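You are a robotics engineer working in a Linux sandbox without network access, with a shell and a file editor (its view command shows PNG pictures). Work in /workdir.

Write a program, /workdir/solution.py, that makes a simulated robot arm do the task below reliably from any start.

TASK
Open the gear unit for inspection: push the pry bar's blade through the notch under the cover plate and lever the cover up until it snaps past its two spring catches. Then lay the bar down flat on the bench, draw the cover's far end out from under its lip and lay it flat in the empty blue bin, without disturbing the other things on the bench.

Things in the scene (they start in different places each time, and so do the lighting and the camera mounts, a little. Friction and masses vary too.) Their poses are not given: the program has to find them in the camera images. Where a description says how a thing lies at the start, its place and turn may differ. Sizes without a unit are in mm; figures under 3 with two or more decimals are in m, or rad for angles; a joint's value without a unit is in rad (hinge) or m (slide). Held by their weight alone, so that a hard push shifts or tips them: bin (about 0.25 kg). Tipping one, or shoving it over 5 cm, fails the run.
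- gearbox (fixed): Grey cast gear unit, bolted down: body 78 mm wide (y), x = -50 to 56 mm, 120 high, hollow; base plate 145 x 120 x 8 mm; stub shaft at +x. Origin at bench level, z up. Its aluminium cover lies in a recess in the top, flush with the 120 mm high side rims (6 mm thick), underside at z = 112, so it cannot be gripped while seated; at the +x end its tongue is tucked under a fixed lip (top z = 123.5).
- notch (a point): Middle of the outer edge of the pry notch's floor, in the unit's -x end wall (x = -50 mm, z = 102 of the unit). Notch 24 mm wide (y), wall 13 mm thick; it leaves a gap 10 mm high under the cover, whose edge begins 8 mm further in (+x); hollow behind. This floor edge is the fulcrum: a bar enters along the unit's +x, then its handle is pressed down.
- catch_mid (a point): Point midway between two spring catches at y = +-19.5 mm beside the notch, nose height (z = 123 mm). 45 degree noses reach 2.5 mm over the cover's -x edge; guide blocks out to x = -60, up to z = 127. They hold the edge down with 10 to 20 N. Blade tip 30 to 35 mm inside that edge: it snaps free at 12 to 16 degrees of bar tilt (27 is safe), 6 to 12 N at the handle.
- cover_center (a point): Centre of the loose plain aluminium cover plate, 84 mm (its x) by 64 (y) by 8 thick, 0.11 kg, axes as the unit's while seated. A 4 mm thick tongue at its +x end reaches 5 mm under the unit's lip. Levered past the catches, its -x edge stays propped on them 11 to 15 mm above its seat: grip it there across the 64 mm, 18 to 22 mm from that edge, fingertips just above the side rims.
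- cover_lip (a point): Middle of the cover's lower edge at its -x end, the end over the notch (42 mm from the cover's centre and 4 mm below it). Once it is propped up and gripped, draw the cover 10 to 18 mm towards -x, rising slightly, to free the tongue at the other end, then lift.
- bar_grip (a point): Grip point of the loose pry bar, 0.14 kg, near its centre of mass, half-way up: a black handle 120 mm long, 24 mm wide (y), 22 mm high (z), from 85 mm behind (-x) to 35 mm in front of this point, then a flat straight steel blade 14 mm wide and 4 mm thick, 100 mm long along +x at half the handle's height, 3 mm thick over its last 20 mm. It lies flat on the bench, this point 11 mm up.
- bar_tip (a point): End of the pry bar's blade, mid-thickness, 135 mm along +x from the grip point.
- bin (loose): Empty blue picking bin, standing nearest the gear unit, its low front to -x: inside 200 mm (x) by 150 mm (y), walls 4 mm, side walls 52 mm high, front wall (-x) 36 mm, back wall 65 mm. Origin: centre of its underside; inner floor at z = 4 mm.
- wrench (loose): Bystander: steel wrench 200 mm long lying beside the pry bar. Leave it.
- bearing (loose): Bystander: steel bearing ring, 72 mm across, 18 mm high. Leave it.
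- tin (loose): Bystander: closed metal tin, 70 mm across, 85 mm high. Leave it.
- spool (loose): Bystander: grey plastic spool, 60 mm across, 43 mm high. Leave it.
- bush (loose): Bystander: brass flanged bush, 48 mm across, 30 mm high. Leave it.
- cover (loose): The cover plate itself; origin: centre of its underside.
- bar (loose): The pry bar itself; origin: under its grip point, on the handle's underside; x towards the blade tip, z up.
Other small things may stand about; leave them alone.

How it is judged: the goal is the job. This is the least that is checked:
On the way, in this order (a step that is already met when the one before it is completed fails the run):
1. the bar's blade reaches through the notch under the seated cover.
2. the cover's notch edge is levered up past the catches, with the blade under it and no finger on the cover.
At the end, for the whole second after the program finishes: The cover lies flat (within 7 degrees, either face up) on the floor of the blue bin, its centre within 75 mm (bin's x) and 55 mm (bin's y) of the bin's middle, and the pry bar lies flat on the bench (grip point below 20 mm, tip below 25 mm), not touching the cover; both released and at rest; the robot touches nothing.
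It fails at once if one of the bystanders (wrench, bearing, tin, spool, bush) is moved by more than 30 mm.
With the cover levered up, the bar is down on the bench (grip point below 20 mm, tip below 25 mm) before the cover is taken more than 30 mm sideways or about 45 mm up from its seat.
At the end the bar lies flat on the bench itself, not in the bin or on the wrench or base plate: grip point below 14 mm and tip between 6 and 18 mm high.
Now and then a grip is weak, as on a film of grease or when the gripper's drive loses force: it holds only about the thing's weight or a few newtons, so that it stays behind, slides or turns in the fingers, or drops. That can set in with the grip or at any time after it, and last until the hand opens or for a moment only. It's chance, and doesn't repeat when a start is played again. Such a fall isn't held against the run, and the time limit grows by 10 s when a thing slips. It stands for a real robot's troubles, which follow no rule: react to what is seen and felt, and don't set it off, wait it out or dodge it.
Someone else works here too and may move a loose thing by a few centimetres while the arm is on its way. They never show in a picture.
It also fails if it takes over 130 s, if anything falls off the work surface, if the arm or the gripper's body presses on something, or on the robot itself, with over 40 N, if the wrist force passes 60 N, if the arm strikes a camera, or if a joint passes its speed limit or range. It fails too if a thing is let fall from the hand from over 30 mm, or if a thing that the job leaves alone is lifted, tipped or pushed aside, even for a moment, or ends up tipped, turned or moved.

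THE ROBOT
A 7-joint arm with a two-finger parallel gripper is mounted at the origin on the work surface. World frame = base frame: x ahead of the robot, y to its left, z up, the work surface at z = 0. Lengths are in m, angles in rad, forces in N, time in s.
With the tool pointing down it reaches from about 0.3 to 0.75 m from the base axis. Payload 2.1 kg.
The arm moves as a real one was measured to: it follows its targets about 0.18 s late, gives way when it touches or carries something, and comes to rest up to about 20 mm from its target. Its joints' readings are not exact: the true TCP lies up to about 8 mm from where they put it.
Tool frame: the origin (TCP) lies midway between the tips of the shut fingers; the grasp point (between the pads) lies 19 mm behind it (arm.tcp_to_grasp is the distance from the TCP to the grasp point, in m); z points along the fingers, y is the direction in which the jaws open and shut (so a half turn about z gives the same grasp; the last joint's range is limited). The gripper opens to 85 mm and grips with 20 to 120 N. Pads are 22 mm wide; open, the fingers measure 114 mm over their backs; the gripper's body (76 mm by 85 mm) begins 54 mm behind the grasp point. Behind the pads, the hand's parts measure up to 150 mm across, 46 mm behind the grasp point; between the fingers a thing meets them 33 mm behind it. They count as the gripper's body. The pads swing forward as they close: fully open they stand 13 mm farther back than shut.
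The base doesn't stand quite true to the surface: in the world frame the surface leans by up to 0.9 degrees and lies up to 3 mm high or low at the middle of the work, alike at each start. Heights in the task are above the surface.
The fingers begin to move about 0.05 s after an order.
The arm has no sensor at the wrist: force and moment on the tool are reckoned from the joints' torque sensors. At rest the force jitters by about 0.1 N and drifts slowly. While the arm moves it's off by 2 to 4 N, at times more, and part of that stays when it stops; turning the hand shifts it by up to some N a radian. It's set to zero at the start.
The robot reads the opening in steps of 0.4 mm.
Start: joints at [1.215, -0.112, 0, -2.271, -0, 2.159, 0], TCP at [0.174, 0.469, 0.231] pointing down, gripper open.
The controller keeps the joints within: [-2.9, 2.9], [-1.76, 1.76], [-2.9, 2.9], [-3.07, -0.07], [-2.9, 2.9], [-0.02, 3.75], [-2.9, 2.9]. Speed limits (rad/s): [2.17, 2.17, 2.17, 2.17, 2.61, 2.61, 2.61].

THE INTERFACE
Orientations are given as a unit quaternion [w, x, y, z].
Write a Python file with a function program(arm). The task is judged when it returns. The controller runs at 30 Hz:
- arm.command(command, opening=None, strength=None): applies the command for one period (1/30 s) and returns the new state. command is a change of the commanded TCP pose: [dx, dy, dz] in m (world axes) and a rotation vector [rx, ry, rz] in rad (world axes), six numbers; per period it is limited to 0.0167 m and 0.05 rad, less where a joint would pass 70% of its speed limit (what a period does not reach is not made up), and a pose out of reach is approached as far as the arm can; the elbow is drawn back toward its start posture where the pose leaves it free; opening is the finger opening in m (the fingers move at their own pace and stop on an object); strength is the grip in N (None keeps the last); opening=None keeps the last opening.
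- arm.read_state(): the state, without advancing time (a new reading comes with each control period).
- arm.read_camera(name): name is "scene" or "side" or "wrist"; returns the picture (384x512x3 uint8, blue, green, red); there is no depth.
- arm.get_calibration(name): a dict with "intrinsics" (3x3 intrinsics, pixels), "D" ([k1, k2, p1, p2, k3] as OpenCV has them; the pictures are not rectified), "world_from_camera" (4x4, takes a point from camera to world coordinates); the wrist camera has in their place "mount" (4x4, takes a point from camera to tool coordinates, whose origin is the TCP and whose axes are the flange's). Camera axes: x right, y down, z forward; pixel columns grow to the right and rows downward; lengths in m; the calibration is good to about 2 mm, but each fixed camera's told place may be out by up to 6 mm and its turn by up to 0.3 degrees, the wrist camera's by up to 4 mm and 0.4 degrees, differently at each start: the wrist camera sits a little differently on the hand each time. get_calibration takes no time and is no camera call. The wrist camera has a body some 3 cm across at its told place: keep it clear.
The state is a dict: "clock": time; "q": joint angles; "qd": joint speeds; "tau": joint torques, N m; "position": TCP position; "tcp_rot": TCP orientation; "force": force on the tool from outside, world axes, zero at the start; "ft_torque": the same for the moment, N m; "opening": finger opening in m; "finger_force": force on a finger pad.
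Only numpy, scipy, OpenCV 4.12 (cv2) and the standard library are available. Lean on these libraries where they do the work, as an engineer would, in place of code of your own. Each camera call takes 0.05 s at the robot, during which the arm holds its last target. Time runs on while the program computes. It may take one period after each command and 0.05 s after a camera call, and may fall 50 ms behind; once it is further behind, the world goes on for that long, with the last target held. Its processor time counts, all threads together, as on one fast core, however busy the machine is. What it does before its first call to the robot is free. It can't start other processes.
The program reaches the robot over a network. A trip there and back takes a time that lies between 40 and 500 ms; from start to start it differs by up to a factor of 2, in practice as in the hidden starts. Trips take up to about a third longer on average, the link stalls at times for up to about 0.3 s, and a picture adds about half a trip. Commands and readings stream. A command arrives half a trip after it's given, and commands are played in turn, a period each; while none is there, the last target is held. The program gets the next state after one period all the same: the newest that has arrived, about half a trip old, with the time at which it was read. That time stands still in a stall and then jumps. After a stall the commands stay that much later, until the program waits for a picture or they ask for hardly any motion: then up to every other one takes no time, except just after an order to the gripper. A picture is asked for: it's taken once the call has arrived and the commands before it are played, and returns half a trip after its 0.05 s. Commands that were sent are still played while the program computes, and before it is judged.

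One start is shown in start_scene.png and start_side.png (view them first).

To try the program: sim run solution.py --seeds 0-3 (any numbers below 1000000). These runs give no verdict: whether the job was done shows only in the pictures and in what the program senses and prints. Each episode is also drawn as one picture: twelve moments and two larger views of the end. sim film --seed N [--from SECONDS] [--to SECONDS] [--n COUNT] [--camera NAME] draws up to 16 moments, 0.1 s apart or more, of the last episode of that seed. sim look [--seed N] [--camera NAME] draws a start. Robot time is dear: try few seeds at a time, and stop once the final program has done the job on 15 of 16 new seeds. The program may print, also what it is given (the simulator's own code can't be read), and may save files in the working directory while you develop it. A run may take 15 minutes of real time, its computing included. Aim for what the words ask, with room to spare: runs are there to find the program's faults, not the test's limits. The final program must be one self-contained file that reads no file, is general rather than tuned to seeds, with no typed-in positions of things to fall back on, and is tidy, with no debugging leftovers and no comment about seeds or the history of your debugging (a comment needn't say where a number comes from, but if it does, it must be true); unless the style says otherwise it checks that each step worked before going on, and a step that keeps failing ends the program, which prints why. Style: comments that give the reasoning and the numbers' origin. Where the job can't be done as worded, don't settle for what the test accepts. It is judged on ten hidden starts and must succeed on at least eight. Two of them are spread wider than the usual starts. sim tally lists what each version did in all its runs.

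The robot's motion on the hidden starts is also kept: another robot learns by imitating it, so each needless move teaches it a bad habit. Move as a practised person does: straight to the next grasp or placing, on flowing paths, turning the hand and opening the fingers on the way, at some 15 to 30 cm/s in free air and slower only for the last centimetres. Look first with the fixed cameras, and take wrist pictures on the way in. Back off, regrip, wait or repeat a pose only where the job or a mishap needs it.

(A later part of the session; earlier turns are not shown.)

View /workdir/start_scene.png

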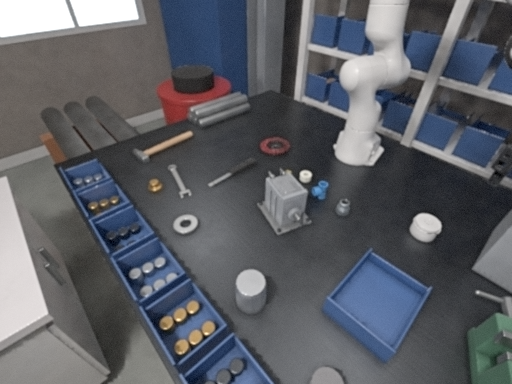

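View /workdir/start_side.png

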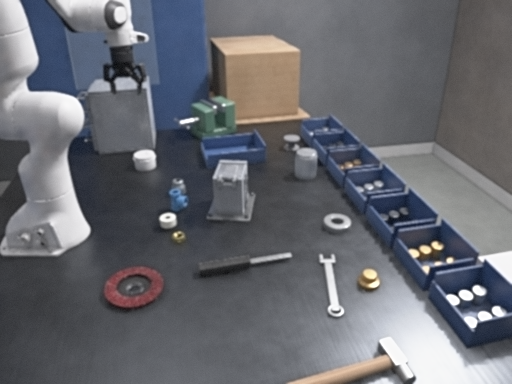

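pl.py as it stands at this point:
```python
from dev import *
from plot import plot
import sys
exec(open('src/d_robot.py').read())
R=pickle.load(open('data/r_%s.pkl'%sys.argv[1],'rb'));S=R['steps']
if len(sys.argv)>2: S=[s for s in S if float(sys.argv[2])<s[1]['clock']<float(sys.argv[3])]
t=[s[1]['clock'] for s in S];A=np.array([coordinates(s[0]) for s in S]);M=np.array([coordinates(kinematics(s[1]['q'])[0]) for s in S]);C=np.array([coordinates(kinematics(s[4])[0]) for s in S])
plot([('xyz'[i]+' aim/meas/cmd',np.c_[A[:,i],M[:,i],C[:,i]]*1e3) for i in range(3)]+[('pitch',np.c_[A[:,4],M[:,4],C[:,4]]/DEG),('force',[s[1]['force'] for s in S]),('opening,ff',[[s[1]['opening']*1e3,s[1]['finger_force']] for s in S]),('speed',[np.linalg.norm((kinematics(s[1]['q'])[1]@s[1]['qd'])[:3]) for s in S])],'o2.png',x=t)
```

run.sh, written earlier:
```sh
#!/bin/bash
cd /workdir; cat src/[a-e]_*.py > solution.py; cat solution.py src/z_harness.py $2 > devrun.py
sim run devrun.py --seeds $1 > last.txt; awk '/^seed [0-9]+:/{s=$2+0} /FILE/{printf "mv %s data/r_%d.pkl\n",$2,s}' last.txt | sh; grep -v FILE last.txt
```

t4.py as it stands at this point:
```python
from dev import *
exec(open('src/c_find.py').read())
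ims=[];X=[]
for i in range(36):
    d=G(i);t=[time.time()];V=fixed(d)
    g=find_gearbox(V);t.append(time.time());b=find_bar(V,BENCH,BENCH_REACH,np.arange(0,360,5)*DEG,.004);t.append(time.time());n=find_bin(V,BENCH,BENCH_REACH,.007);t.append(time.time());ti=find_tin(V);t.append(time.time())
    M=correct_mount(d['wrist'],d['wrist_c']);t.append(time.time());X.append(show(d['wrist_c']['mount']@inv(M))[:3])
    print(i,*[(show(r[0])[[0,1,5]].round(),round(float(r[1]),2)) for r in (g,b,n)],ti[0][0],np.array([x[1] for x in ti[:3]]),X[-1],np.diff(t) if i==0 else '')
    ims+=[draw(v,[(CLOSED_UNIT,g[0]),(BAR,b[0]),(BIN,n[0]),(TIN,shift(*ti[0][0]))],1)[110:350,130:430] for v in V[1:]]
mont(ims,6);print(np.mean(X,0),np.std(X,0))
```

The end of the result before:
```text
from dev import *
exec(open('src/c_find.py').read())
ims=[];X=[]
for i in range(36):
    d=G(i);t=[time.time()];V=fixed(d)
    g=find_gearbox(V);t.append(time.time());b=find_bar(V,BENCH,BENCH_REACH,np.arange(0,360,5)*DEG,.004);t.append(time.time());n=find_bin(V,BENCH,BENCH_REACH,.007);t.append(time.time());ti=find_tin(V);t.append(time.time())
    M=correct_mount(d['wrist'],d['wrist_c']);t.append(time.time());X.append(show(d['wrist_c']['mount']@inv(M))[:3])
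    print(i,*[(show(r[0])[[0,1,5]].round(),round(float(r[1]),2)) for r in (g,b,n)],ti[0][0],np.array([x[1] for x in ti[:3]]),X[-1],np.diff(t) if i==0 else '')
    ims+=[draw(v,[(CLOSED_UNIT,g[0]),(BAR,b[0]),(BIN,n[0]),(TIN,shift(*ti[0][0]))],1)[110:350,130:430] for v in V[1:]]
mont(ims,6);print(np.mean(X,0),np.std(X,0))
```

```bash
cd /workdir; sed -i 's/ti\[0\]\[0\],np.array(\[x\[1\] for x in ti\[:3\]\])/ti/; s/shift(\*ti\[0\]\[0\])/shift(*ti)/' t4.py; python3 t4.py
```

View /workdir/o.png

```text
0 (array([453.,  82.,  69.]), 0.59) (array([ 492., -296.,  -54.]), 1.04) (array([470., 445.,  -6.]), 0.58) [0.73 0.24] [ 1.83 -1.56 -1.65] [0.15 0.45 0.07 0.07 0.05]
1 (array([642., 157., 111.]), 0.56) (array([ 428., -185.,  -33.]), 0.99) (array([566., 406.,   0.]), 0.47) [0.72 0.04] [ 1.26  2.58 -0.4 ] 
2 (array([553.,  27.,  73.]), 0.58) (array([ 631., -214.,   66.]), 1.15) (array([378., 295.,  -5.]), 0.55) [0.75 0.18] [ 2.75 -0.42  0.64] 
3 (array([557.,  57.,  95.]), 0.58) (array([ 546., -283., -161.]), 1.1) (array([598., 259.,   0.]), 0.49) [0.71 0.12] [-0.75 -0.19 -0.73] 
4 (array([663.,  31.,  73.]), 0.54) (array([ 385., -335.,  -22.]), 1.0) (array([575., 259.,  -1.]), 0.51) [0.75 0.16] [-0.89 -0.21  2.77] 
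5 (array([581.,  92.,  81.]), 0.57) (array([ 554., -225.,  107.]), 1.13) (array([532., 393.,  -5.]), 0.55) [0.73 0.14] [-2.91 -0.95  2.4 ] 
6 (array([668.,  31.,  84.]), 0.51) (array([ 514., -242.,   78.]), 1.08) (array([384., 405.,   5.]), 0.57) [0.64 0.19] [-0.44 -1.28 -2.73] 
7 (array([568., 164.,  78.]), 0.57) (array([ 459., -196.,  -49.]), 1.08) (array([477., 392.,  -5.]), 0.52) [0.74 0.19] [-0.27  0.94 -0.45] 
8 (array([521., 165., 104.]), 0.55) (array([ 365., -315.,    4.]), 1.02) (array([337., 388.,  -1.]), 0.51) [0.72 0.12] [ 0.69  1.53 -0.86] 
9 (array([526.,  35., 102.]), 0.58) (array([ 526., -258.,  131.]), 1.06) (array([459., 439.,  -6.]), 0.59) [0.74 0.21] [-0.15 -1.74 -0.83] 
10 (array([667., 192.,  75.]), 0.52) (array([ 404., -207.,  -35.]), 0.96) (array([403., 449.,  -1.]), 0.5) [0.73 0.  ] [2.04 2.53 1.42] 
11 (array([465.,  86.,  69.]), 0.6) (array([ 538., -255.,   49.]), 1.05) (array([415., 288.,   0.]), 0.41) [0.73 0.11] [ 3.14 -1.06  1.84] 
12 (array([630.,  64.,  76.]), 0.63) (array([ 691., -148., -180.]), 1.02) (array([551., 426.,  -0.]), 0.6) [0.75 0.2 ] [-1.7   0.28 -0.11] 
13 (array([527., 164.,  81.]), 0.59) (array([ 530., -272.,  176.]), 0.91) (array([584., 390.,   5.]), 0.54) [0.75 0.07] [-0.28 -1.99 -1.74] 
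14 (array([664., 101., 106.]), 0.56) (array([ 517., -325.,  144.]), 1.03) (array([514., 412.,  -6.]), 0.51) [ 0.74 -0.02] [ 1.5  -1.08  0.26] 
15 (array([550., 267.,  70.]), 0.57) (array([ 440., -358., -173.]), 1.06) (array([371., 423.,   6.]), 0.57) [0.74 0.14] [-1.06  3.53 -1.11] 
16 (array([457., 250.,  84.]), 0.57) (array([ 478., -206.,   68.]), 1.08) (array([434., 448.,   1.]), 0.47) [0.73 0.19] [1.67 0.74 0.1 ] 
17 (array([470.,  39.,  84.]), 0.56) (array([ 511., -236., -157.]), 1.09) (array([473., 364.,   1.]), 0.56) [0.76 0.16] [-2.71  0.78 -2.03] 
18 (array([644., 204.,  73.]), 0.52) (array([ 404., -288.,  -95.]), 1.09) (array([366., 275.,   5.]), 0.47) [0.75 0.1 ] [ 1.92 -0.44 -2.37] 
19 (array([543.,  85.,  72.]), 0.59) (array([ 501., -306.,   96.]), 1.03) (array([486., 278.,  -1.]), 0.47) [0.72 0.17] [0.68 2.34 0.05] 
20 (array([544.,  19.,  91.]), 0.62) (array([ 530., -339.,  143.]), 0.89) (array([549., 268.,  -2.]), 0.45) [0.76 0.15] [-0.59 -0.32 -1.12] 
21 (array([651.,  75.,  73.]), 0.57) (array([ 627., -297.,   64.]), 1.09) (array([413., 404.,   0.]), 0.52) [0.74 0.22] [-1.62 -0.01 -0.64] 
22 (array([468., 156.,  98.]), 0.51) (array([ 567., -274.,  104.]), 1.05) (array([446., 394.,  -6.]), 0.49) [0.75 0.19] [ 1.28 -0.66  1.51] 
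23 (array([557., 107.,  74.]), 0.56) (array([ 614., -187.,  175.]), 1.01) (array([569., 337.,  -2.]), 0.55) [0.72 0.19] [ 0.33 -0.27 -2.87] 
24 (array([474., 165.,  90.]), 0.6) (array([ 659., -211.,  169.]), 1.0) (array([450., 461.,  -1.]), 0.53) [0.76 0.19] [-3.19  2.85  1.77] 
25 (array([496.,  53.,  84.]), 0.61) (array([ 452., -318.,  -68.]), 1.05) (array([540., 358.,   6.]), 0.52) [0.74 0.19] [ 1.51  2.27 -0.88] 
26 (array([597.,  47., 100.]), 0.56) (array([ 446., -323.,  173.]), 1.05) (array([532., 357.,  -2.]), 0.52) [0.72 0.22] [ 2.88  0.85 -0.37] 
27 (array([474., 124.,  83.]), 0.6) (array([ 622., -181., -164.]), 1.05) (array([434., 422.,  -5.]), 0.56) [0.76 0.12] [-0.47 -2.31  1.34] 
28 (array([674.,  53.,  70.]), 0.6) (array([ 620., -328., -149.]), 1.03) (array([434., 305.,   6.]), 0.53) [0.76 0.19] [-1.94  1.86  1.8 ] 
29 (array([588.,  53.,  81.]), 0.52) (array([ 583., -258.,  136.]), 0.84) (array([317., 362.,   1.]), 0.55) [0.77 0.17] [ 1.69 -0.52 -0.93] 
30 (array([468., 229.,  93.]), 0.56) (array([ 566., -320., -107.]), 1.03) (array([473., 453.,   1.]), 0.52) [0.74 0.18] [ 2.15 -0.23  1.97] 
31 (array([657.,  25.,  90.]), 0.54) (array([ 573., -376., -114.]), 1.12) (array([475., 390.,   7.]), 0.54) [0.77 0.16] [-2.41 -2.5   0.02] 
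32 (array([618., 140.,  83.]), 0.55) (array([ 573., -320.,  136.]), 0.99) (array([461., 378.,   0.]), 0.46) [0.76 0.16] [-0.86  0.65 -1.66] 
33 (array([440.,  81.,  81.]), 0.59) (array([ 566., -293.,  152.]), 0.95) (array([483., 414.,  -6.]), 0.57) [0.72 0.08] [-3.71  0.04  1.52] 
34 (array([604., 118.,  97.]), 0.56) (array([ 398., -274.,  -17.]), 0.99) (array([366., 449.,   5.]), 0.4) [0.74 0.07] [ 1.99  1.74 -0.01] 
35 (array([539., 203., 110.]), 0.58) (array([ 498., -401.,  119.]), 1.04) (array([431., 448.,  -5.]), 0.54) [0.73 0.24] [ 2.36 -1.01  2.12] 
[ 0.16  0.19 -0.05] [1.85 1.52 1.5 ]
```

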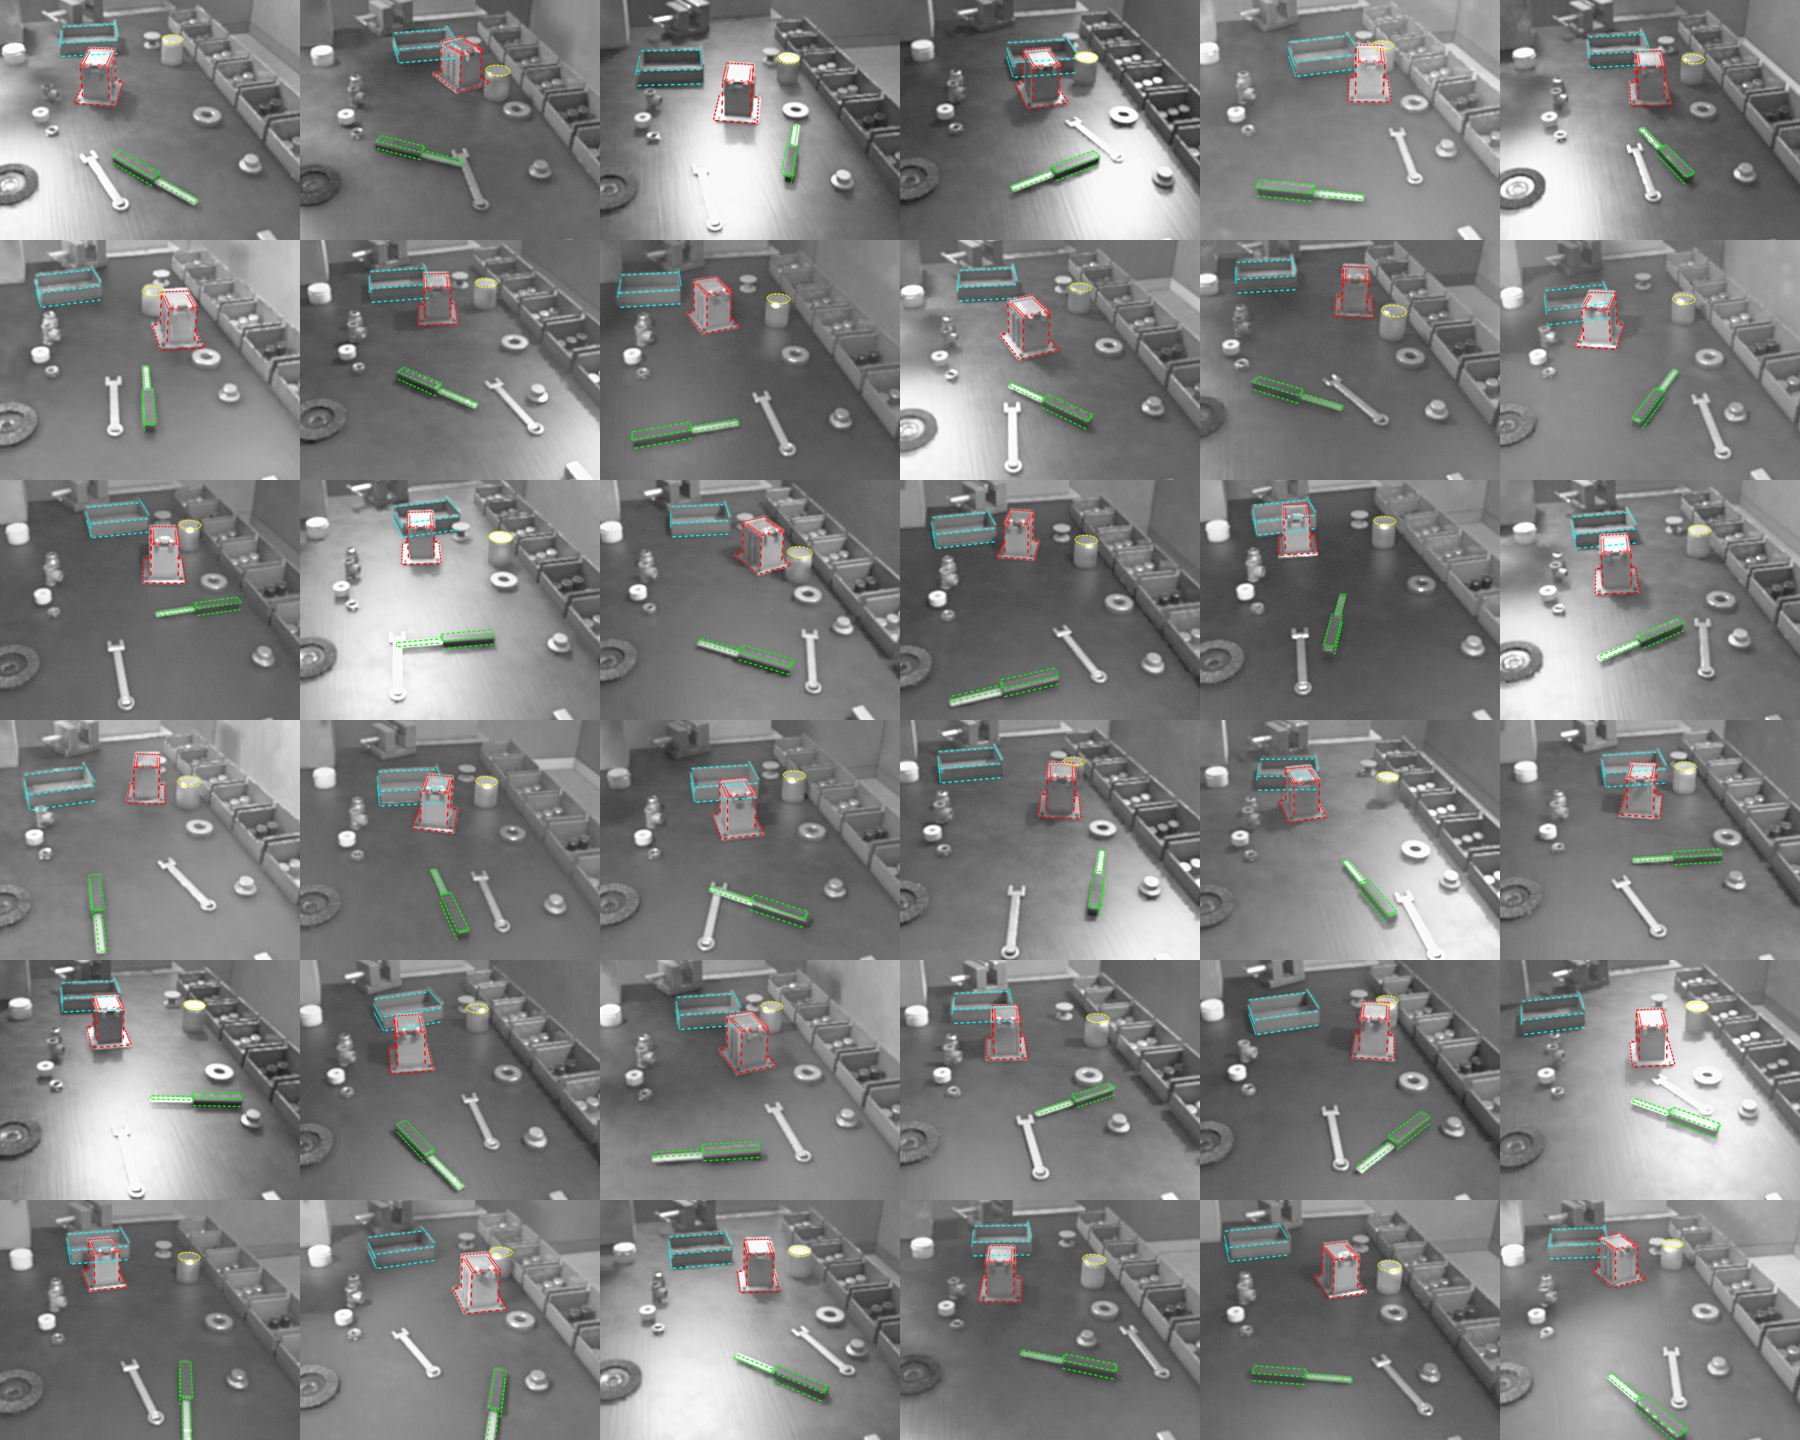

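```bash
cd /workdir; ./run.sh 10,12,14,29
```

```text
seed 10: ran (35.83 s, 1.12 s of it while the program computed)
  peaks (forces smoothed over 0.04 s; joint_speed as a share of its limit): {'wrist_N': 11.76, 'joint_speed': 0.65}
  printed:
      1.1 find_bar [402.8, -207.0, -0.0, 0.0, 0.0, -34.6] rel  s=0.97 426ms
    plan along 12 lean 18 skew 0 gap 21
          look: off aim [-0.6, 1.7, 2.8, 0.3, -0.1, 0.0] qd 0.115 F [1.4, -1.5, 0.5] q7 -2.48 q4 -2.82 op 42.2
      6.0 see_bar [405.1, -213.8, 1.1, -0.0, -0.0, -35.1] rel [5.7, -4.4, 1.1, -0.0, -0.0, -0.6] s=1.33 55ms
    The bar slipped out of the hand.
          look: off aim [-0.6, -1.9, -0.1, -0.3, 0.1, 0.3] qd 0.051 F [-0.1, -1.0, 0.7] q7 -2.60 q4 -2.81 op 42.2
     10.4 see_bar [406.1, -213.3, 1.4, 0.0, -0.1, -35.8] rel [0.6, 1.1, 0.3, 0.0, -0.0, -0.6] s=1.34 59ms
          look: off aim [1.6, 2.0, -3.0, 0.2, 0.2, -0.4] qd 0.024 F [1.8, -1.3, -1.6] q7 1.49 q4 -1.96 op 21.1
     16.6 see_held_bar [622.7, 20.2, 139.9, 0.2, -0.1, 75.1] rel [0.9, 0.5, 0.0, -0.0, -0.0, 0.3] s=1.11 4ms
     16.6 see_housing [673.1, 185.2, 3.1, -0.2, -0.0, 74.9] rel [-9.3, -7.0, 3.1, -0.2, -0.0, -0.3] s=0.68 22ms
          look: off aim [-1.2, -2.7, -0.5, -0.2, -0.2, 0.1] qd 0.005 F [1.2, -0.0, -0.7] q7 1.06 q4 -1.96 op 21.1
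     20.1 see_housing [672.1, 187.2, 3.9, 0.2, -0.2, 75.2] rel [1.7, 1.5, 0.8, 0.3, -0.1, 0.4] s=0.66 19ms
     20.1 see_cover [673.4, 187.6, 124.6, 0.3, 9.9, 75.9] rel [1.0, -0.8, 120.7, 0.1, 10.0, 0.6] s=0.61 19ms
          RISE 16.0
          lever True steady True
          look: off aim [-0.0, -1.4, 0.2, -0.1, -0.0, 0.0] qd 0.003 F [1.6, -0.8, 0.7] q7 1.01 q4 -1.87 op 42.2
     23.5 see_bar [600.5, -139.2, 1.2, 0.0, 0.0, 90.1] rel [-2.2, -1.5, 0.1, 0.0, 0.0, 0.2] s=1.31 59ms
          look: off aim [-0.9, -2.7, -0.4, -0.4, 0.1, 0.0] qd 0.015 F [1.8, -2.3, -0.3] q7 2.11 q4 -1.59 op 78.1
     26.3 see_propped_unit [674.5, 184.7, 5.2, -0.2, 0.0, 74.7] rel [-0.1, -1.5, 2.1, -0.0, 0.1, -0.2] s=0.56 31ms
          RISE 12.0
          look: off aim [0.5, -0.5, 1.3, 0.2, 0.1, -0.1] qd 0.020 F [2.0, -0.1, -0.7] q7 2.30 q4 -2.16 op 61.8
     31.2 see_bin [416.1, 438.0, 1.3, 0.0, 0.0, -2.9] rel [13.4, -10.2, 1.3, 0.0, 0.0, -2.2] s=0.67 8ms
     31.2 see_held_cover [403.2, 447.9, 145.9, 0.1, -0.3, 89.4] rel [0.0, 0.2, -0.5, 0.0, -0.1, 0.1] s=0.72 0ms
          look: off aim [0.5, 0.7, -0.8, -0.0, 0.0, 0.1] qd 0.012 F [1.7, -0.5, -0.3] q7 2.29 q4 -2.18 op 78.1
     34.3 see_loose_cover [419.7, 438.8, 7.1, 0.0, 0.1, 87.6] rel [1.0, -3.5, 1.8, 0.0, 0.1, 0.5] s=1.11 23ms
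    Done: the cover is in the bin and the bar on the bench.
seed 12: ran (31.16 s, 1.28 s of it while the program computed)
  peaks (forces smoothed over 0.04 s; joint_speed as a share of its limit): {'wrist_N': 13.24, 'joint_speed': 0.5}
  printed:
      1.3 find_bar [690.8, -147.8, -0.0, 0.0, 0.0, -179.8] rel  s=1.02 430ms
    plan along 12 lean 10 skew 0 gap 224
          look: off aim [1.3, 1.1, -1.4, 0.0, -0.0, 0.0] qd 0.046 F [-0.3, 0.5, 1.1] q7 -0.29 q4 -1.21 op 42.2
      6.4 see_bar [691.3, -155.1, 0.6, 0.0, 0.0, -179.8] rel [-0.5, 7.3, 0.6, 0.0, 0.0, 0.0] s=1.25 55ms
          look: off aim [-1.1, 0.6, 1.1, 0.1, 0.1, -0.0] qd 0.026 F [-0.2, -1.3, 0.2] q7 1.43 q4 -2.00 op 21.5
     10.8 see_held_bar [590.9, -93.4, 143.9, 0.1, -0.0, 76.5] rel [0.1, 0.1, -0.1, -0.0, 0.0, 0.1] s=1.06 0ms
     10.8 see_housing [636.7, 60.4, 4.8, -0.3, 0.0, 75.9] rel [-2.4, -7.1, 4.8, -0.3, 0.0, -0.6] s=0.56 19ms
          look: off aim [-0.1, -3.0, -3.5, -0.3, -0.1, 0.2] qd 0.012 F [-1.2, 0.5, -3.0] q7 1.05 q4 -1.98 op 21.5
     14.6 see_housing [637.3, 61.8, 4.4, -0.2, -0.0, 76.0] rel [1.4, -0.3, -0.4, 0.0, -0.1, 0.2] s=0.58 15ms
     14.6 see_cover [637.5, 61.7, 126.2, -0.2, 10.9, 76.3] rel [0.1, -0.7, 121.8, 0.1, 11.0, 0.3] s=0.63 21ms
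          RISE 17.8
          lever True steady True
          look: off aim [-0.1, -1.7, 0.7, -0.1, 0.0, 0.2] qd 0.002 F [-0.4, 0.9, 1.7] q7 1.15 q4 -1.76 op 42.2
     18.1 see_bar [580.7, -296.2, 5.0, 0.0, -0.0, 76.2] rel [-3.6, -0.3, 4.4, 0.0, -0.0, 0.3] s=1.09 63ms
          look: off aim [-0.8, -2.7, 0.5, -0.2, 0.1, -0.1] qd 0.017 F [-0.0, 0.3, 0.1] q7 1.92 q4 -1.85 op 78.1
     21.2 see_propped_unit [637.2, 58.8, 5.8, -0.3, -0.7, 75.2] rel [-1.5, -0.9, 1.1, 0.0, -0.7, -0.7] s=0.60 39ms
          RISE 12.0
          look: off aim [0.9, -0.4, -1.2, -0.0, 0.0, 0.0] qd 0.028 F [0.3, 1.2, -0.5] q7 2.15 q4 -1.73 op 61.8
     26.0 see_bin [559.5, 424.6, -0.1, -0.0, 0.0, -0.3] rel [8.6, -1.7, -0.1, -0.0, 0.0, -0.4] s=0.64 7ms
     26.0 see_held_cover [551.4, 429.8, 144.5, 0.1, 1.1, 90.1] rel [4.0, 0.4, 0.7, 0.0, 1.1, 0.1] s=0.72 118ms
          look: off aim [0.5, 0.4, 0.2, 0.0, -0.0, -0.0] qd 0.001 F [-1.4, 1.3, -1.5] q7 2.11 q4 -1.73 op 78.1
     29.7 see_loose_cover [563.8, 427.7, 8.5, 0.0, 0.2, 89.6] rel [3.1, -4.3, 4.6, 0.0, 0.2, -0.1] s=0.90 27ms
    Done: the cover is in the bin and the bar on the bench.
seed 14: ran (32.4 s, 1.23 s of it while the program computed)
  peaks (forces smoothed over 0.04 s; joint_speed as a share of its limit): {'wrist_N': 7.76, 'joint_speed': 0.39}
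  printed:
      1.3 find_bar [517.2, -325.0, -0.0, -0.0, 0.0, 144.2] rel  s=1.03 424ms
    plan along -25 lean 18 skew -18 gap 10
          look: off aim [1.5, 0.6, -1.1, 0.0, -0.1, 0.0] qd 0.037 F [-0.5, 1.8, 1.2] q7 -0.08 q4 -1.49 op 42.2
      6.7 see_bar [514.4, -335.8, 2.6, -0.0, 0.0, 142.6] rel [-4.0, 10.4, 2.6, -0.0, 0.0, -1.6] s=1.17 55ms
          look: off aim [-2.3, -0.5, -0.2, 0.0, 0.1, -0.1] qd 0.001 F [-0.9, -0.4, -2.2] q7 1.24 q4 -1.61 op 21.1
     11.4 see_held_bar [670.3, -44.7, 142.8, 0.1, -0.0, 87.5] rel [-0.7, -0.2, -0.0, 0.0, -0.0, -0.3] s=1.12 4ms
     11.4 see_housing [668.5, 97.4, 1.8, 0.1, -0.2, 104.6] rel [-5.2, -3.6, 1.8, 0.1, -0.2, -1.3] s=0.60 19ms
          look: off aim [0.5, -1.9, -0.4, -0.1, -0.0, 0.1] qd 0.001 F [-0.2, -0.6, 0.4] q7 1.13 q4 -1.37 op 21.1
     15.3 see_housing [665.9, 100.8, -1.0, 0.3, 0.0, 105.2] rel [4.0, 1.6, -2.8, 0.2, 0.2, 0.6] s=0.59 15ms
     15.3 see_cover [666.4, 101.9, 120.8, 0.3, 11.2, 105.4] rel [0.9, -0.1, 121.8, 0.0, 11.2, 0.1] s=0.69 16ms
          RISE 17.9
          lever True steady True
          look: off aim [0.9, -0.7, 1.0, -0.1, -0.1, 0.1] qd 0.001 F [0.5, 1.0, 0.3] q7 0.91 q4 -1.71 op 42.2
     19.3 see_bar [580.2, -244.4, -6.5, -0.0, -0.0, 86.1] rel [-8.7, -1.2, -9.1, -0.0, -0.0, -0.5] s=1.13 59ms
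          look: off aim [0.6, -1.7, 0.9, -0.3, 0.0, 0.0] qd 0.005 F [-0.5, 0.1, -0.3] q7 1.48 q4 -1.63 op 78.1
     22.6 see_propped_unit [669.9, 95.9, 3.1, -0.3, -0.3, 104.7] rel [-1.8, -0.9, 1.3, -0.4, -0.1, 0.1] s=0.59 39ms
          RISE 12.0
          look: off aim [-1.2, 0.3, -0.2, 0.2, 0.0, -0.0] qd 0.001 F [2.2, 0.2, -1.4] q7 2.25 q4 -1.93 op 61.8
     27.5 see_bin [525.2, 413.7, 3.0, 0.0, 0.0, -6.7] rel [10.9, 2.6, 3.0, 0.0, 0.0, -0.6] s=0.65 7ms
     27.5 see_held_cover [512.8, 415.2, 147.0, 0.1, 0.5, 84.1] rel [2.6, 0.4, 2.1, 0.0, 0.7, 0.2] s=0.75 115ms
          look: off aim [1.7, -0.1, -0.5, -0.1, -0.0, -0.0] qd 0.003 F [1.0, 0.9, -1.0] q7 2.23 q4 -1.90 op 78.1
     30.9 see_loose_cover [529.3, 415.0, 8.7, -0.0, 0.1, 83.6] rel [1.8, -3.9, 1.7, -0.0, 0.1, 0.3] s=1.06 23ms
    Done: the cover is in the bin and the bar on the bench.
seed 29: ran (32.62 s, 1.25 s of it while the program computed)
  peaks (forces smoothed over 0.04 s; joint_speed as a share of its limit): {'wrist_N': 12.82, 'joint_speed': 0.5}
  printed:
      1.6 find_bar [582.7, -258.7, 0.0, 0.0, 0.0, 136.6] rel  s=0.84 415ms
    plan along 12 lean 18 skew 0 gap 246
          look: off aim [1.9, 0.4, -1.3, -0.0, -0.1, 0.0] qd 0.027 F [-2.5, -5.0, 0.2] q7 0.15 q4 -1.36 op 42.2
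      7.0 see_bar [579.6, -264.1, -0.2, 0.0, 0.0, 137.3] rel [-1.5, 6.1, -0.2, 0.0, 0.0, 0.6] s=1.25 55ms
          look: off aim [-2.0, -0.2, 1.4, 0.0, 0.0, -0.1] qd 0.002 F [-2.7, -5.7, -1.4] q7 1.17 q4 -2.06 op 21.1
     11.4 see_held_bar [555.8, -130.2, 144.5, 0.0, -0.0, 80.8] rel [-0.8, 0.5, 0.0, -0.0, -0.0, 0.2] s=1.05 4ms
     11.4 see_housing [587.1, 49.2, 0.2, -0.2, 0.1, 79.7] rel [-3.6, 0.5, 0.2, -0.2, 0.1, -1.0] s=0.68 15ms
          look: off aim [-0.1, -1.2, -1.4, -0.1, -0.1, 0.1] qd 0.008 F [-4.7, -3.1, -2.6] q7 0.84 q4 -2.03 op 21.1
     15.1 see_housing [586.7, 51.3, 2.2, -0.1, 0.1, 80.1] rel [2.0, 0.7, 2.0, 0.1, 0.0, 0.4] s=0.64 15ms
     15.1 see_cover [587.3, 51.4, 123.0, 0.0, 9.9, 80.8] rel [0.0, -0.8, 120.7, 0.1, 9.8, 0.7] s=0.66 19ms
          RISE 15.9
          lever True steady True
          look: off aim [1.4, -0.8, 2.4, 0.0, -0.3, 0.1] qd 0.008 F [-4.3, -1.7, 1.1] q7 0.74 q4 -2.55 op 42.2
     19.1 see_bar [383.1, -173.4, 0.1, 0.0, -0.0, 80.1] rel [-1.2, -1.8, 0.3, 0.0, -0.0, 0.4] s=1.29 59ms
          look: off aim [-0.7, -2.3, 0.4, -0.3, 0.1, -0.1] qd 0.013 F [-4.9, -3.8, 0.6] q7 1.85 q4 -2.05 op 78.1
     22.2 see_propped_unit [589.5, 46.9, 0.9, -0.3, -0.4, 79.9] rel [-1.8, -2.8, 0.7, -0.1, -0.5, 0.1] s=0.60 42ms
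          RISE 12.0
          look: off aim [0.4, -0.7, 0.6, 0.2, -0.0, -0.0] qd 0.041 F [-3.5, -5.3, -1.6] q7 2.16 q4 -2.57 op 61.8
     27.5 see_bin [317.1, 362.8, -1.0, 0.0, -0.0, 1.0] rel [0.6, 0.5, -1.0, 0.0, -0.0, 0.4] s=0.62 7ms
     27.5 see_held_cover [316.4, 365.4, 147.6, -0.0, 0.2, 90.9] rel [3.8, 0.4, 2.0, -0.0, 0.4, 0.3] s=0.74 115ms
          look: off aim [1.1, 1.0, 0.0, -0.0, 0.1, 0.1] qd 0.036 F [-4.1, -5.1, -2.0] q7 2.16 q4 -2.59 op 78.1
     31.1 see_loose_cover [321.8, 368.0, 5.1, -0.1, 0.1, 91.5] rel [5.1, -4.8, 2.1, -0.1, 0.1, 0.4] s=1.16 23ms
    Done: the cover is in the bin and the bar on the bench.
seed 10 drawn, picture: /workdir/pics/film_69_10.png
seed 12 drawn, picture: /workdir/pics/film_69_12.png
seed 14 drawn, picture: /workdir/pics/film_69_14.png
seed 29 drawn, picture: /workdir/pics/film_69_29.png
4 run
```

```bash
cd /workdir; python3 pl.py 10 5.5 17
```

View /workdir/o2.png

View /workdir/pics/film_69_14.png

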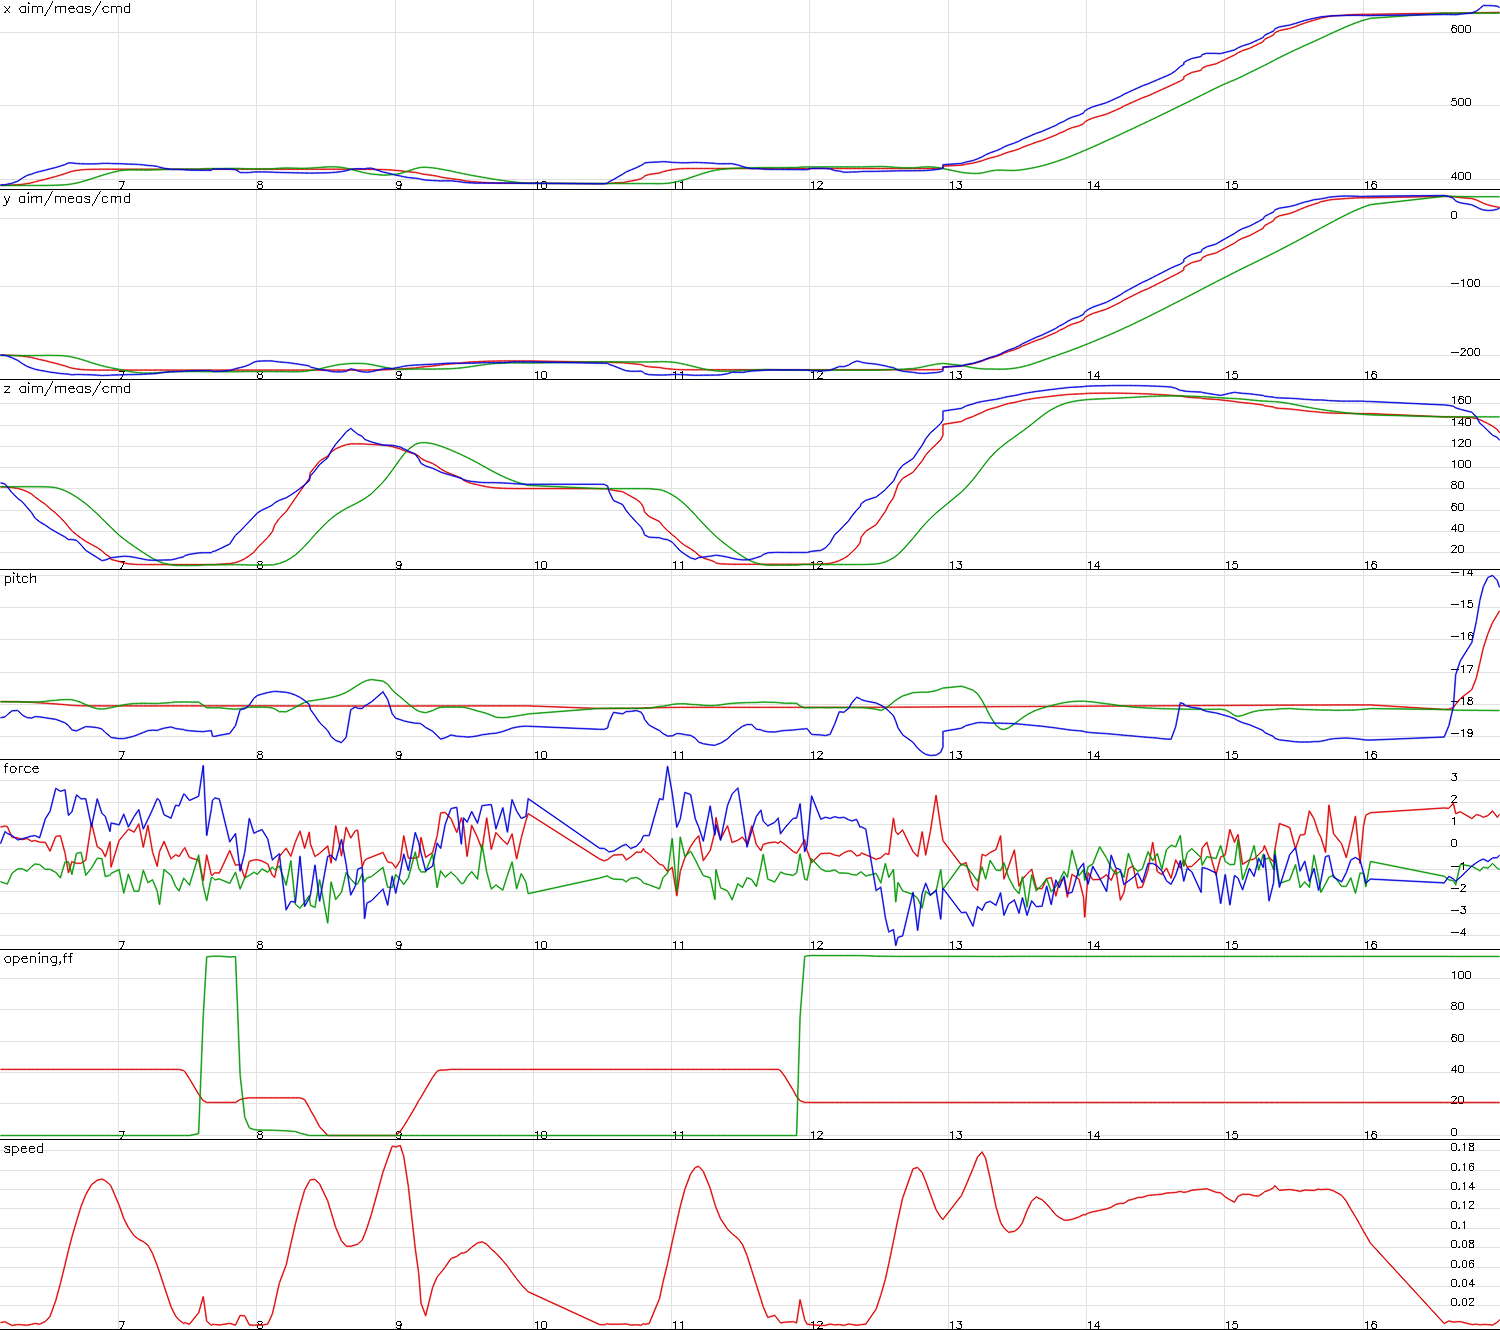

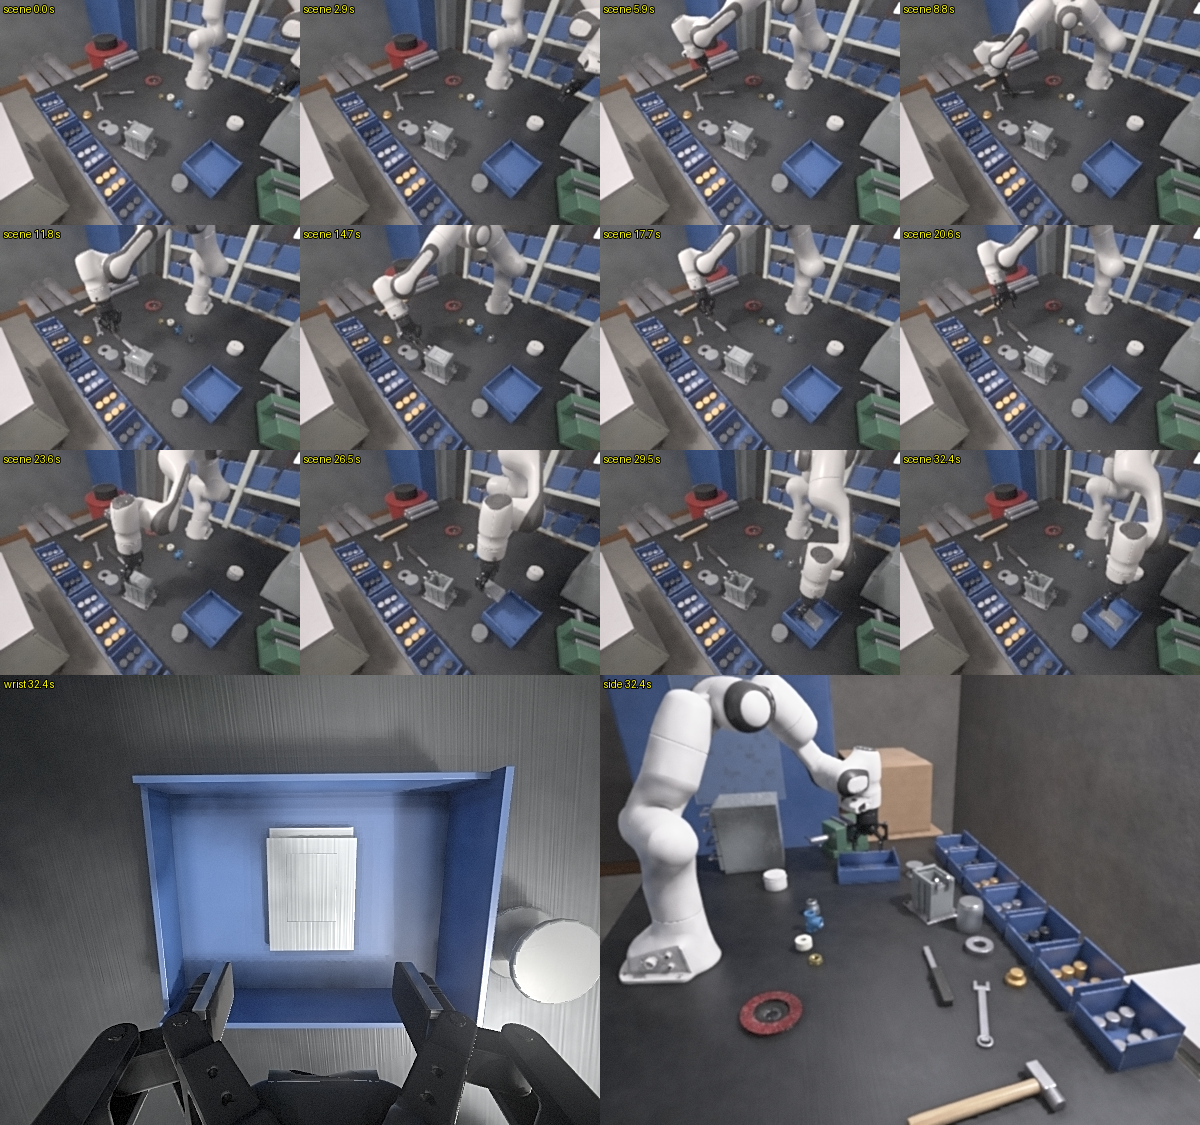

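```bash
cd /workdir; cat > inj_t.py <<'E'

# ---- imitated slips (development only)
_PH,_DELAY,_KIND=__ARGS__
_inj={'n':None,'on':False,'done':False,'k':0}
_m=getattr(Job,_PH)
def _mm(self,*a,**k):
    if _inj['n'] is None: _inj['n']=_DELAY
    return _m(self,*a,**k)
setattr(Job,_PH,_mm)
class _Arm:
    def __init__(s,a): s.a=a
    def __getattr__(s,n): return getattr(s.a,n)
    def command(s,c,o=None,f=None):
        r=_now[0]
        if _inj['n'] is not None and not _inj['done']:
            _inj['n']-=1
            if _inj['n']<0 and not _inj['on'] and r.held:
                _inj['on']=True;_inj['w']=.024 if r.held[0]<.04 else .064;print('INJECT',_KIND,'%.1f'%r.state['clock'],_show(r.hand()))
            if _inj['on']:
                _inj['k']+=1
                if o is not None and o>_inj['w']+.005: _inj['done']=True
                elif _KIND=='drop':
                    o=_inj['w']+.003 if _inj['k']<7 else 0.0;_inj['done']=_inj['k']>=7
                else:
                    o=0.0 if r.state['finger_force']<.01 and _inj['k']>8 else _inj['w']-_KIND*1e-3;f=20
                    if _inj['k']%15==0: print('   ff %.1f op %.1f'%(r.state['finger_force'],r.state['opening']*1e3))
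        return s.a.command(c,o,f)
_p2=program
def program(arm): _p2(_Arm(arm))
E
cat > inj.sh <<'E'
#!/bin/bash
sed "s/__ARGS__/$2/" inj_t.py > inj_x.py; ./run.sh $1 inj_x.py | grep -v "look: off"
E
chmod +x inj.sh; ./inj.sh 5 "'lever',-1,0.25"; ./inj.sh 6 "'insert',50,'drop'"
```

```text
seed 5: ran (23.2 s, 0.94 s of it while the program computed)
  peaks (forces smoothed over 0.04 s; joint_speed as a share of its limit): {'wrist_N': 21.12, 'joint_speed': 0.35}
  printed:
      1.7 find_bar [554.2, -225.7, 0.0, 0.0, -0.0, 107.0] rel  s=1.13 399ms
    plan along 12 lean 18 skew 0 gap 175
      6.8 see_bar [553.9, -234.4, 3.6, 0.0, 0.0, 106.1] rel [-8.3, 2.8, 3.6, 0.0, 0.0, -0.9] s=1.17 52ms
     11.0 see_held_bar [551.7, -86.9, 143.6, 0.0, 0.0, 81.6] rel [0.1, 0.2, -0.3, -0.0, 0.1, 0.3] s=1.16 4ms
     11.0 see_housing [585.9, 86.7, 0.9, -0.2, -0.1, 80.6] rel [-4.0, -5.2, 0.9, -0.2, -0.1, -0.7] s=0.67 15ms
    INJECT 0.25 12.5 [562.7, -59.7, 112.5, -0.3, -15.2, 80.4]
       ff 11.4 op 23.7
       ff 8.0 op 23.7
       ff 9.6 op 23.7
     14.7 see_housing [583.2, 88.4, 2.0, 0.4, -0.1, 80.7] rel [1.2, 2.9, 1.0, 0.5, -0.1, 0.1] s=0.70 15ms
     14.7 see_cover [583.8, 88.3, 116.1, 0.4, 2.3, 80.9] rel [0.2, 0.1, 114.1, -0.0, 2.5, 0.2] s=0.70 19ms
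          RISE 3.9
       ff 10.1 op 23.7
     15.9 see_housing [583.6, 88.7, 1.7, 0.0, -0.1, 80.4] rel [1.6, 2.6, 0.8, 0.2, -0.1, -0.2] s=0.64 16ms
     15.9 see_cover [583.7, 87.9, 117.1, 0.1, 2.2, 80.6] rel [-0.5, -0.3, 115.4, 0.1, 2.3, 0.2] s=0.71 19ms
          RISE 5.1
          lever False steady True
     15.9 see_housing [583.6, 88.7, 1.7, 0.0, -0.1, 80.4] rel [1.6, 2.6, 0.8, 0.2, -0.1, -0.2] s=0.64 19ms
     15.9 see_cover [583.7, 87.9, 117.1, 0.1, 2.2, 80.6] rel [-0.5, -0.3, 115.4, 0.1, 2.3, 0.2] s=0.71 20ms
     15.9 see_bar_in_notch [562.7, -40.3, 78.7, 0.0, -11.1, 80.3] rel [-130.5, -0.9, 77.3, 0.0, -10.9, -0.1] s=1.11 23ms
    The cover did not come up; going in again.
       ff 10.9 op 23.7
       ff 8.9 op 23.7
       ff 8.8 op 23.7
       ff 8.7 op 23.7
       ff 8.7 op 23.7
     19.0 see_held_bar [556.4, -91.7, 144.0, -0.1, -0.1, 80.5] rel [-0.3, -0.2, 0.0, 0.0, -0.0, -0.2] s=1.03 0ms
     19.0 see_housing [585.8, 86.2, 1.5, -0.0, 0.0, 80.4] rel [-0.5, -0.0, 0.5, 0.1, 0.1, -0.2] s=0.68 19ms
       ff 8.7 op 23.7
       ff 8.6 op 23.7
       ff 9.7 op 23.7
    The blade met an edge at the notch; trying again.
       ff 14.1 op 23.7
    Stopped: the arm ran into something on its way.
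seed 5 drawn, picture: /workdir/pics/film_70_5.png
1 run
seed 6: ran (43.73 s, 1.59 s of it while the program computed)
  peaks (forces smoothed over 0.04 s; joint_speed as a share of its limit): {'wrist_N': 10.25, 'joint_speed': 0.33}
  printed:
      1.7 find_bar [512.9, -245.6, 0.0, 0.0, 0.0, 78.2] rel  s=1.09 427ms
    plan along 12 lean 18 skew 0 gap 212
      7.0 see_bar [508.7, -255.7, 0.4, 0.0, 0.0, 78.0] rel [-10.7, 2.0, 0.4, 0.0, 0.0, -0.2] s=1.25 51ms
    INJECT drop 10.4 [536.7, -222.3, 168.9, 0.0, -18.1, 81.1]
     11.5 see_held_bar [647.2, -162.8, 148.2, -0.0, 3.3, 84.2] rel [-12.4, 0.4, 1.8, 0.0, 3.3, 0.2] s=0.80 71ms
     11.5 see_housing [669.9, 29.2, 1.2, -0.0, -0.4, 84.2] rel [-1.1, -2.2, 1.2, -0.0, -0.4, 0.1] s=0.68 15ms
    The bar slipped out of the hand.
     13.7 find_bar [631.8, -211.8, -0.0, 0.0, 0.0, 88.8] rel  s=1.19 183ms
     16.0 see_bar [634.1, -206.9, 2.6, -0.0, 0.0, 89.8] rel [5.0, -2.2, 2.6, -0.0, 0.0, 1.0] s=1.28 51ms
     20.0 see_held_bar [651.2, -151.7, 142.5, 0.1, -0.3, 84.4] rel [-0.0, 0.1, -0.0, -0.0, 0.0, 0.3] s=1.04 4ms
     20.0 see_housing [669.8, 28.3, 1.2, -0.0, -0.3, 84.3] rel [-0.8, 0.1, 0.1, 0.0, 0.1, 0.1] s=0.68 15ms
     23.8 see_housing [668.7, 28.9, 1.9, 0.0, 0.2, 84.5] rel [0.4, 1.2, 0.6, 0.1, 0.5, 0.3] s=0.63 20ms
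     23.8 see_cover [669.2, 29.6, 123.6, 0.0, 11.3, 84.9] rel [0.4, -0.4, 121.8, -0.0, 11.1, 0.3] s=0.52 16ms
          RISE 17.8
          lever True steady True
     28.7 see_bar [345.3, -389.1, -4.7, -0.0, 0.0, 82.8] rel [1.8, 2.1, -5.1, -0.0, 0.0, -1.5] s=1.05 59ms
     32.8 see_propped_unit [671.5, 26.4, 2.0, -0.2, 0.2, 83.8] rel [-1.8, -1.9, 0.7, -0.2, 0.5, -0.5] s=0.58 35ms
          RISE 12.0
     38.5 see_bin [392.7, 403.4, 1.2, -0.0, -0.0, 4.3] rel [8.6, -2.5, 1.2, -0.0, 0.0, -0.8] s=0.65 7ms
     38.5 see_held_cover [383.9, 405.9, 148.6, -0.1, -0.1, 95.6] rel [1.8, 0.7, 2.1, 0.0, -0.1, 0.5] s=0.75 99ms
     42.1 see_loose_cover [395.6, 405.8, 6.9, -0.0, 0.1, 95.1] rel [2.1, -3.1, 1.6, -0.0, 0.1, 0.8] s=1.13 19ms
    Done: the cover is in the bin and the bar on the bench.
seed 6 drawn, picture: /workdir/pics/film_71_6.png
1 run
```

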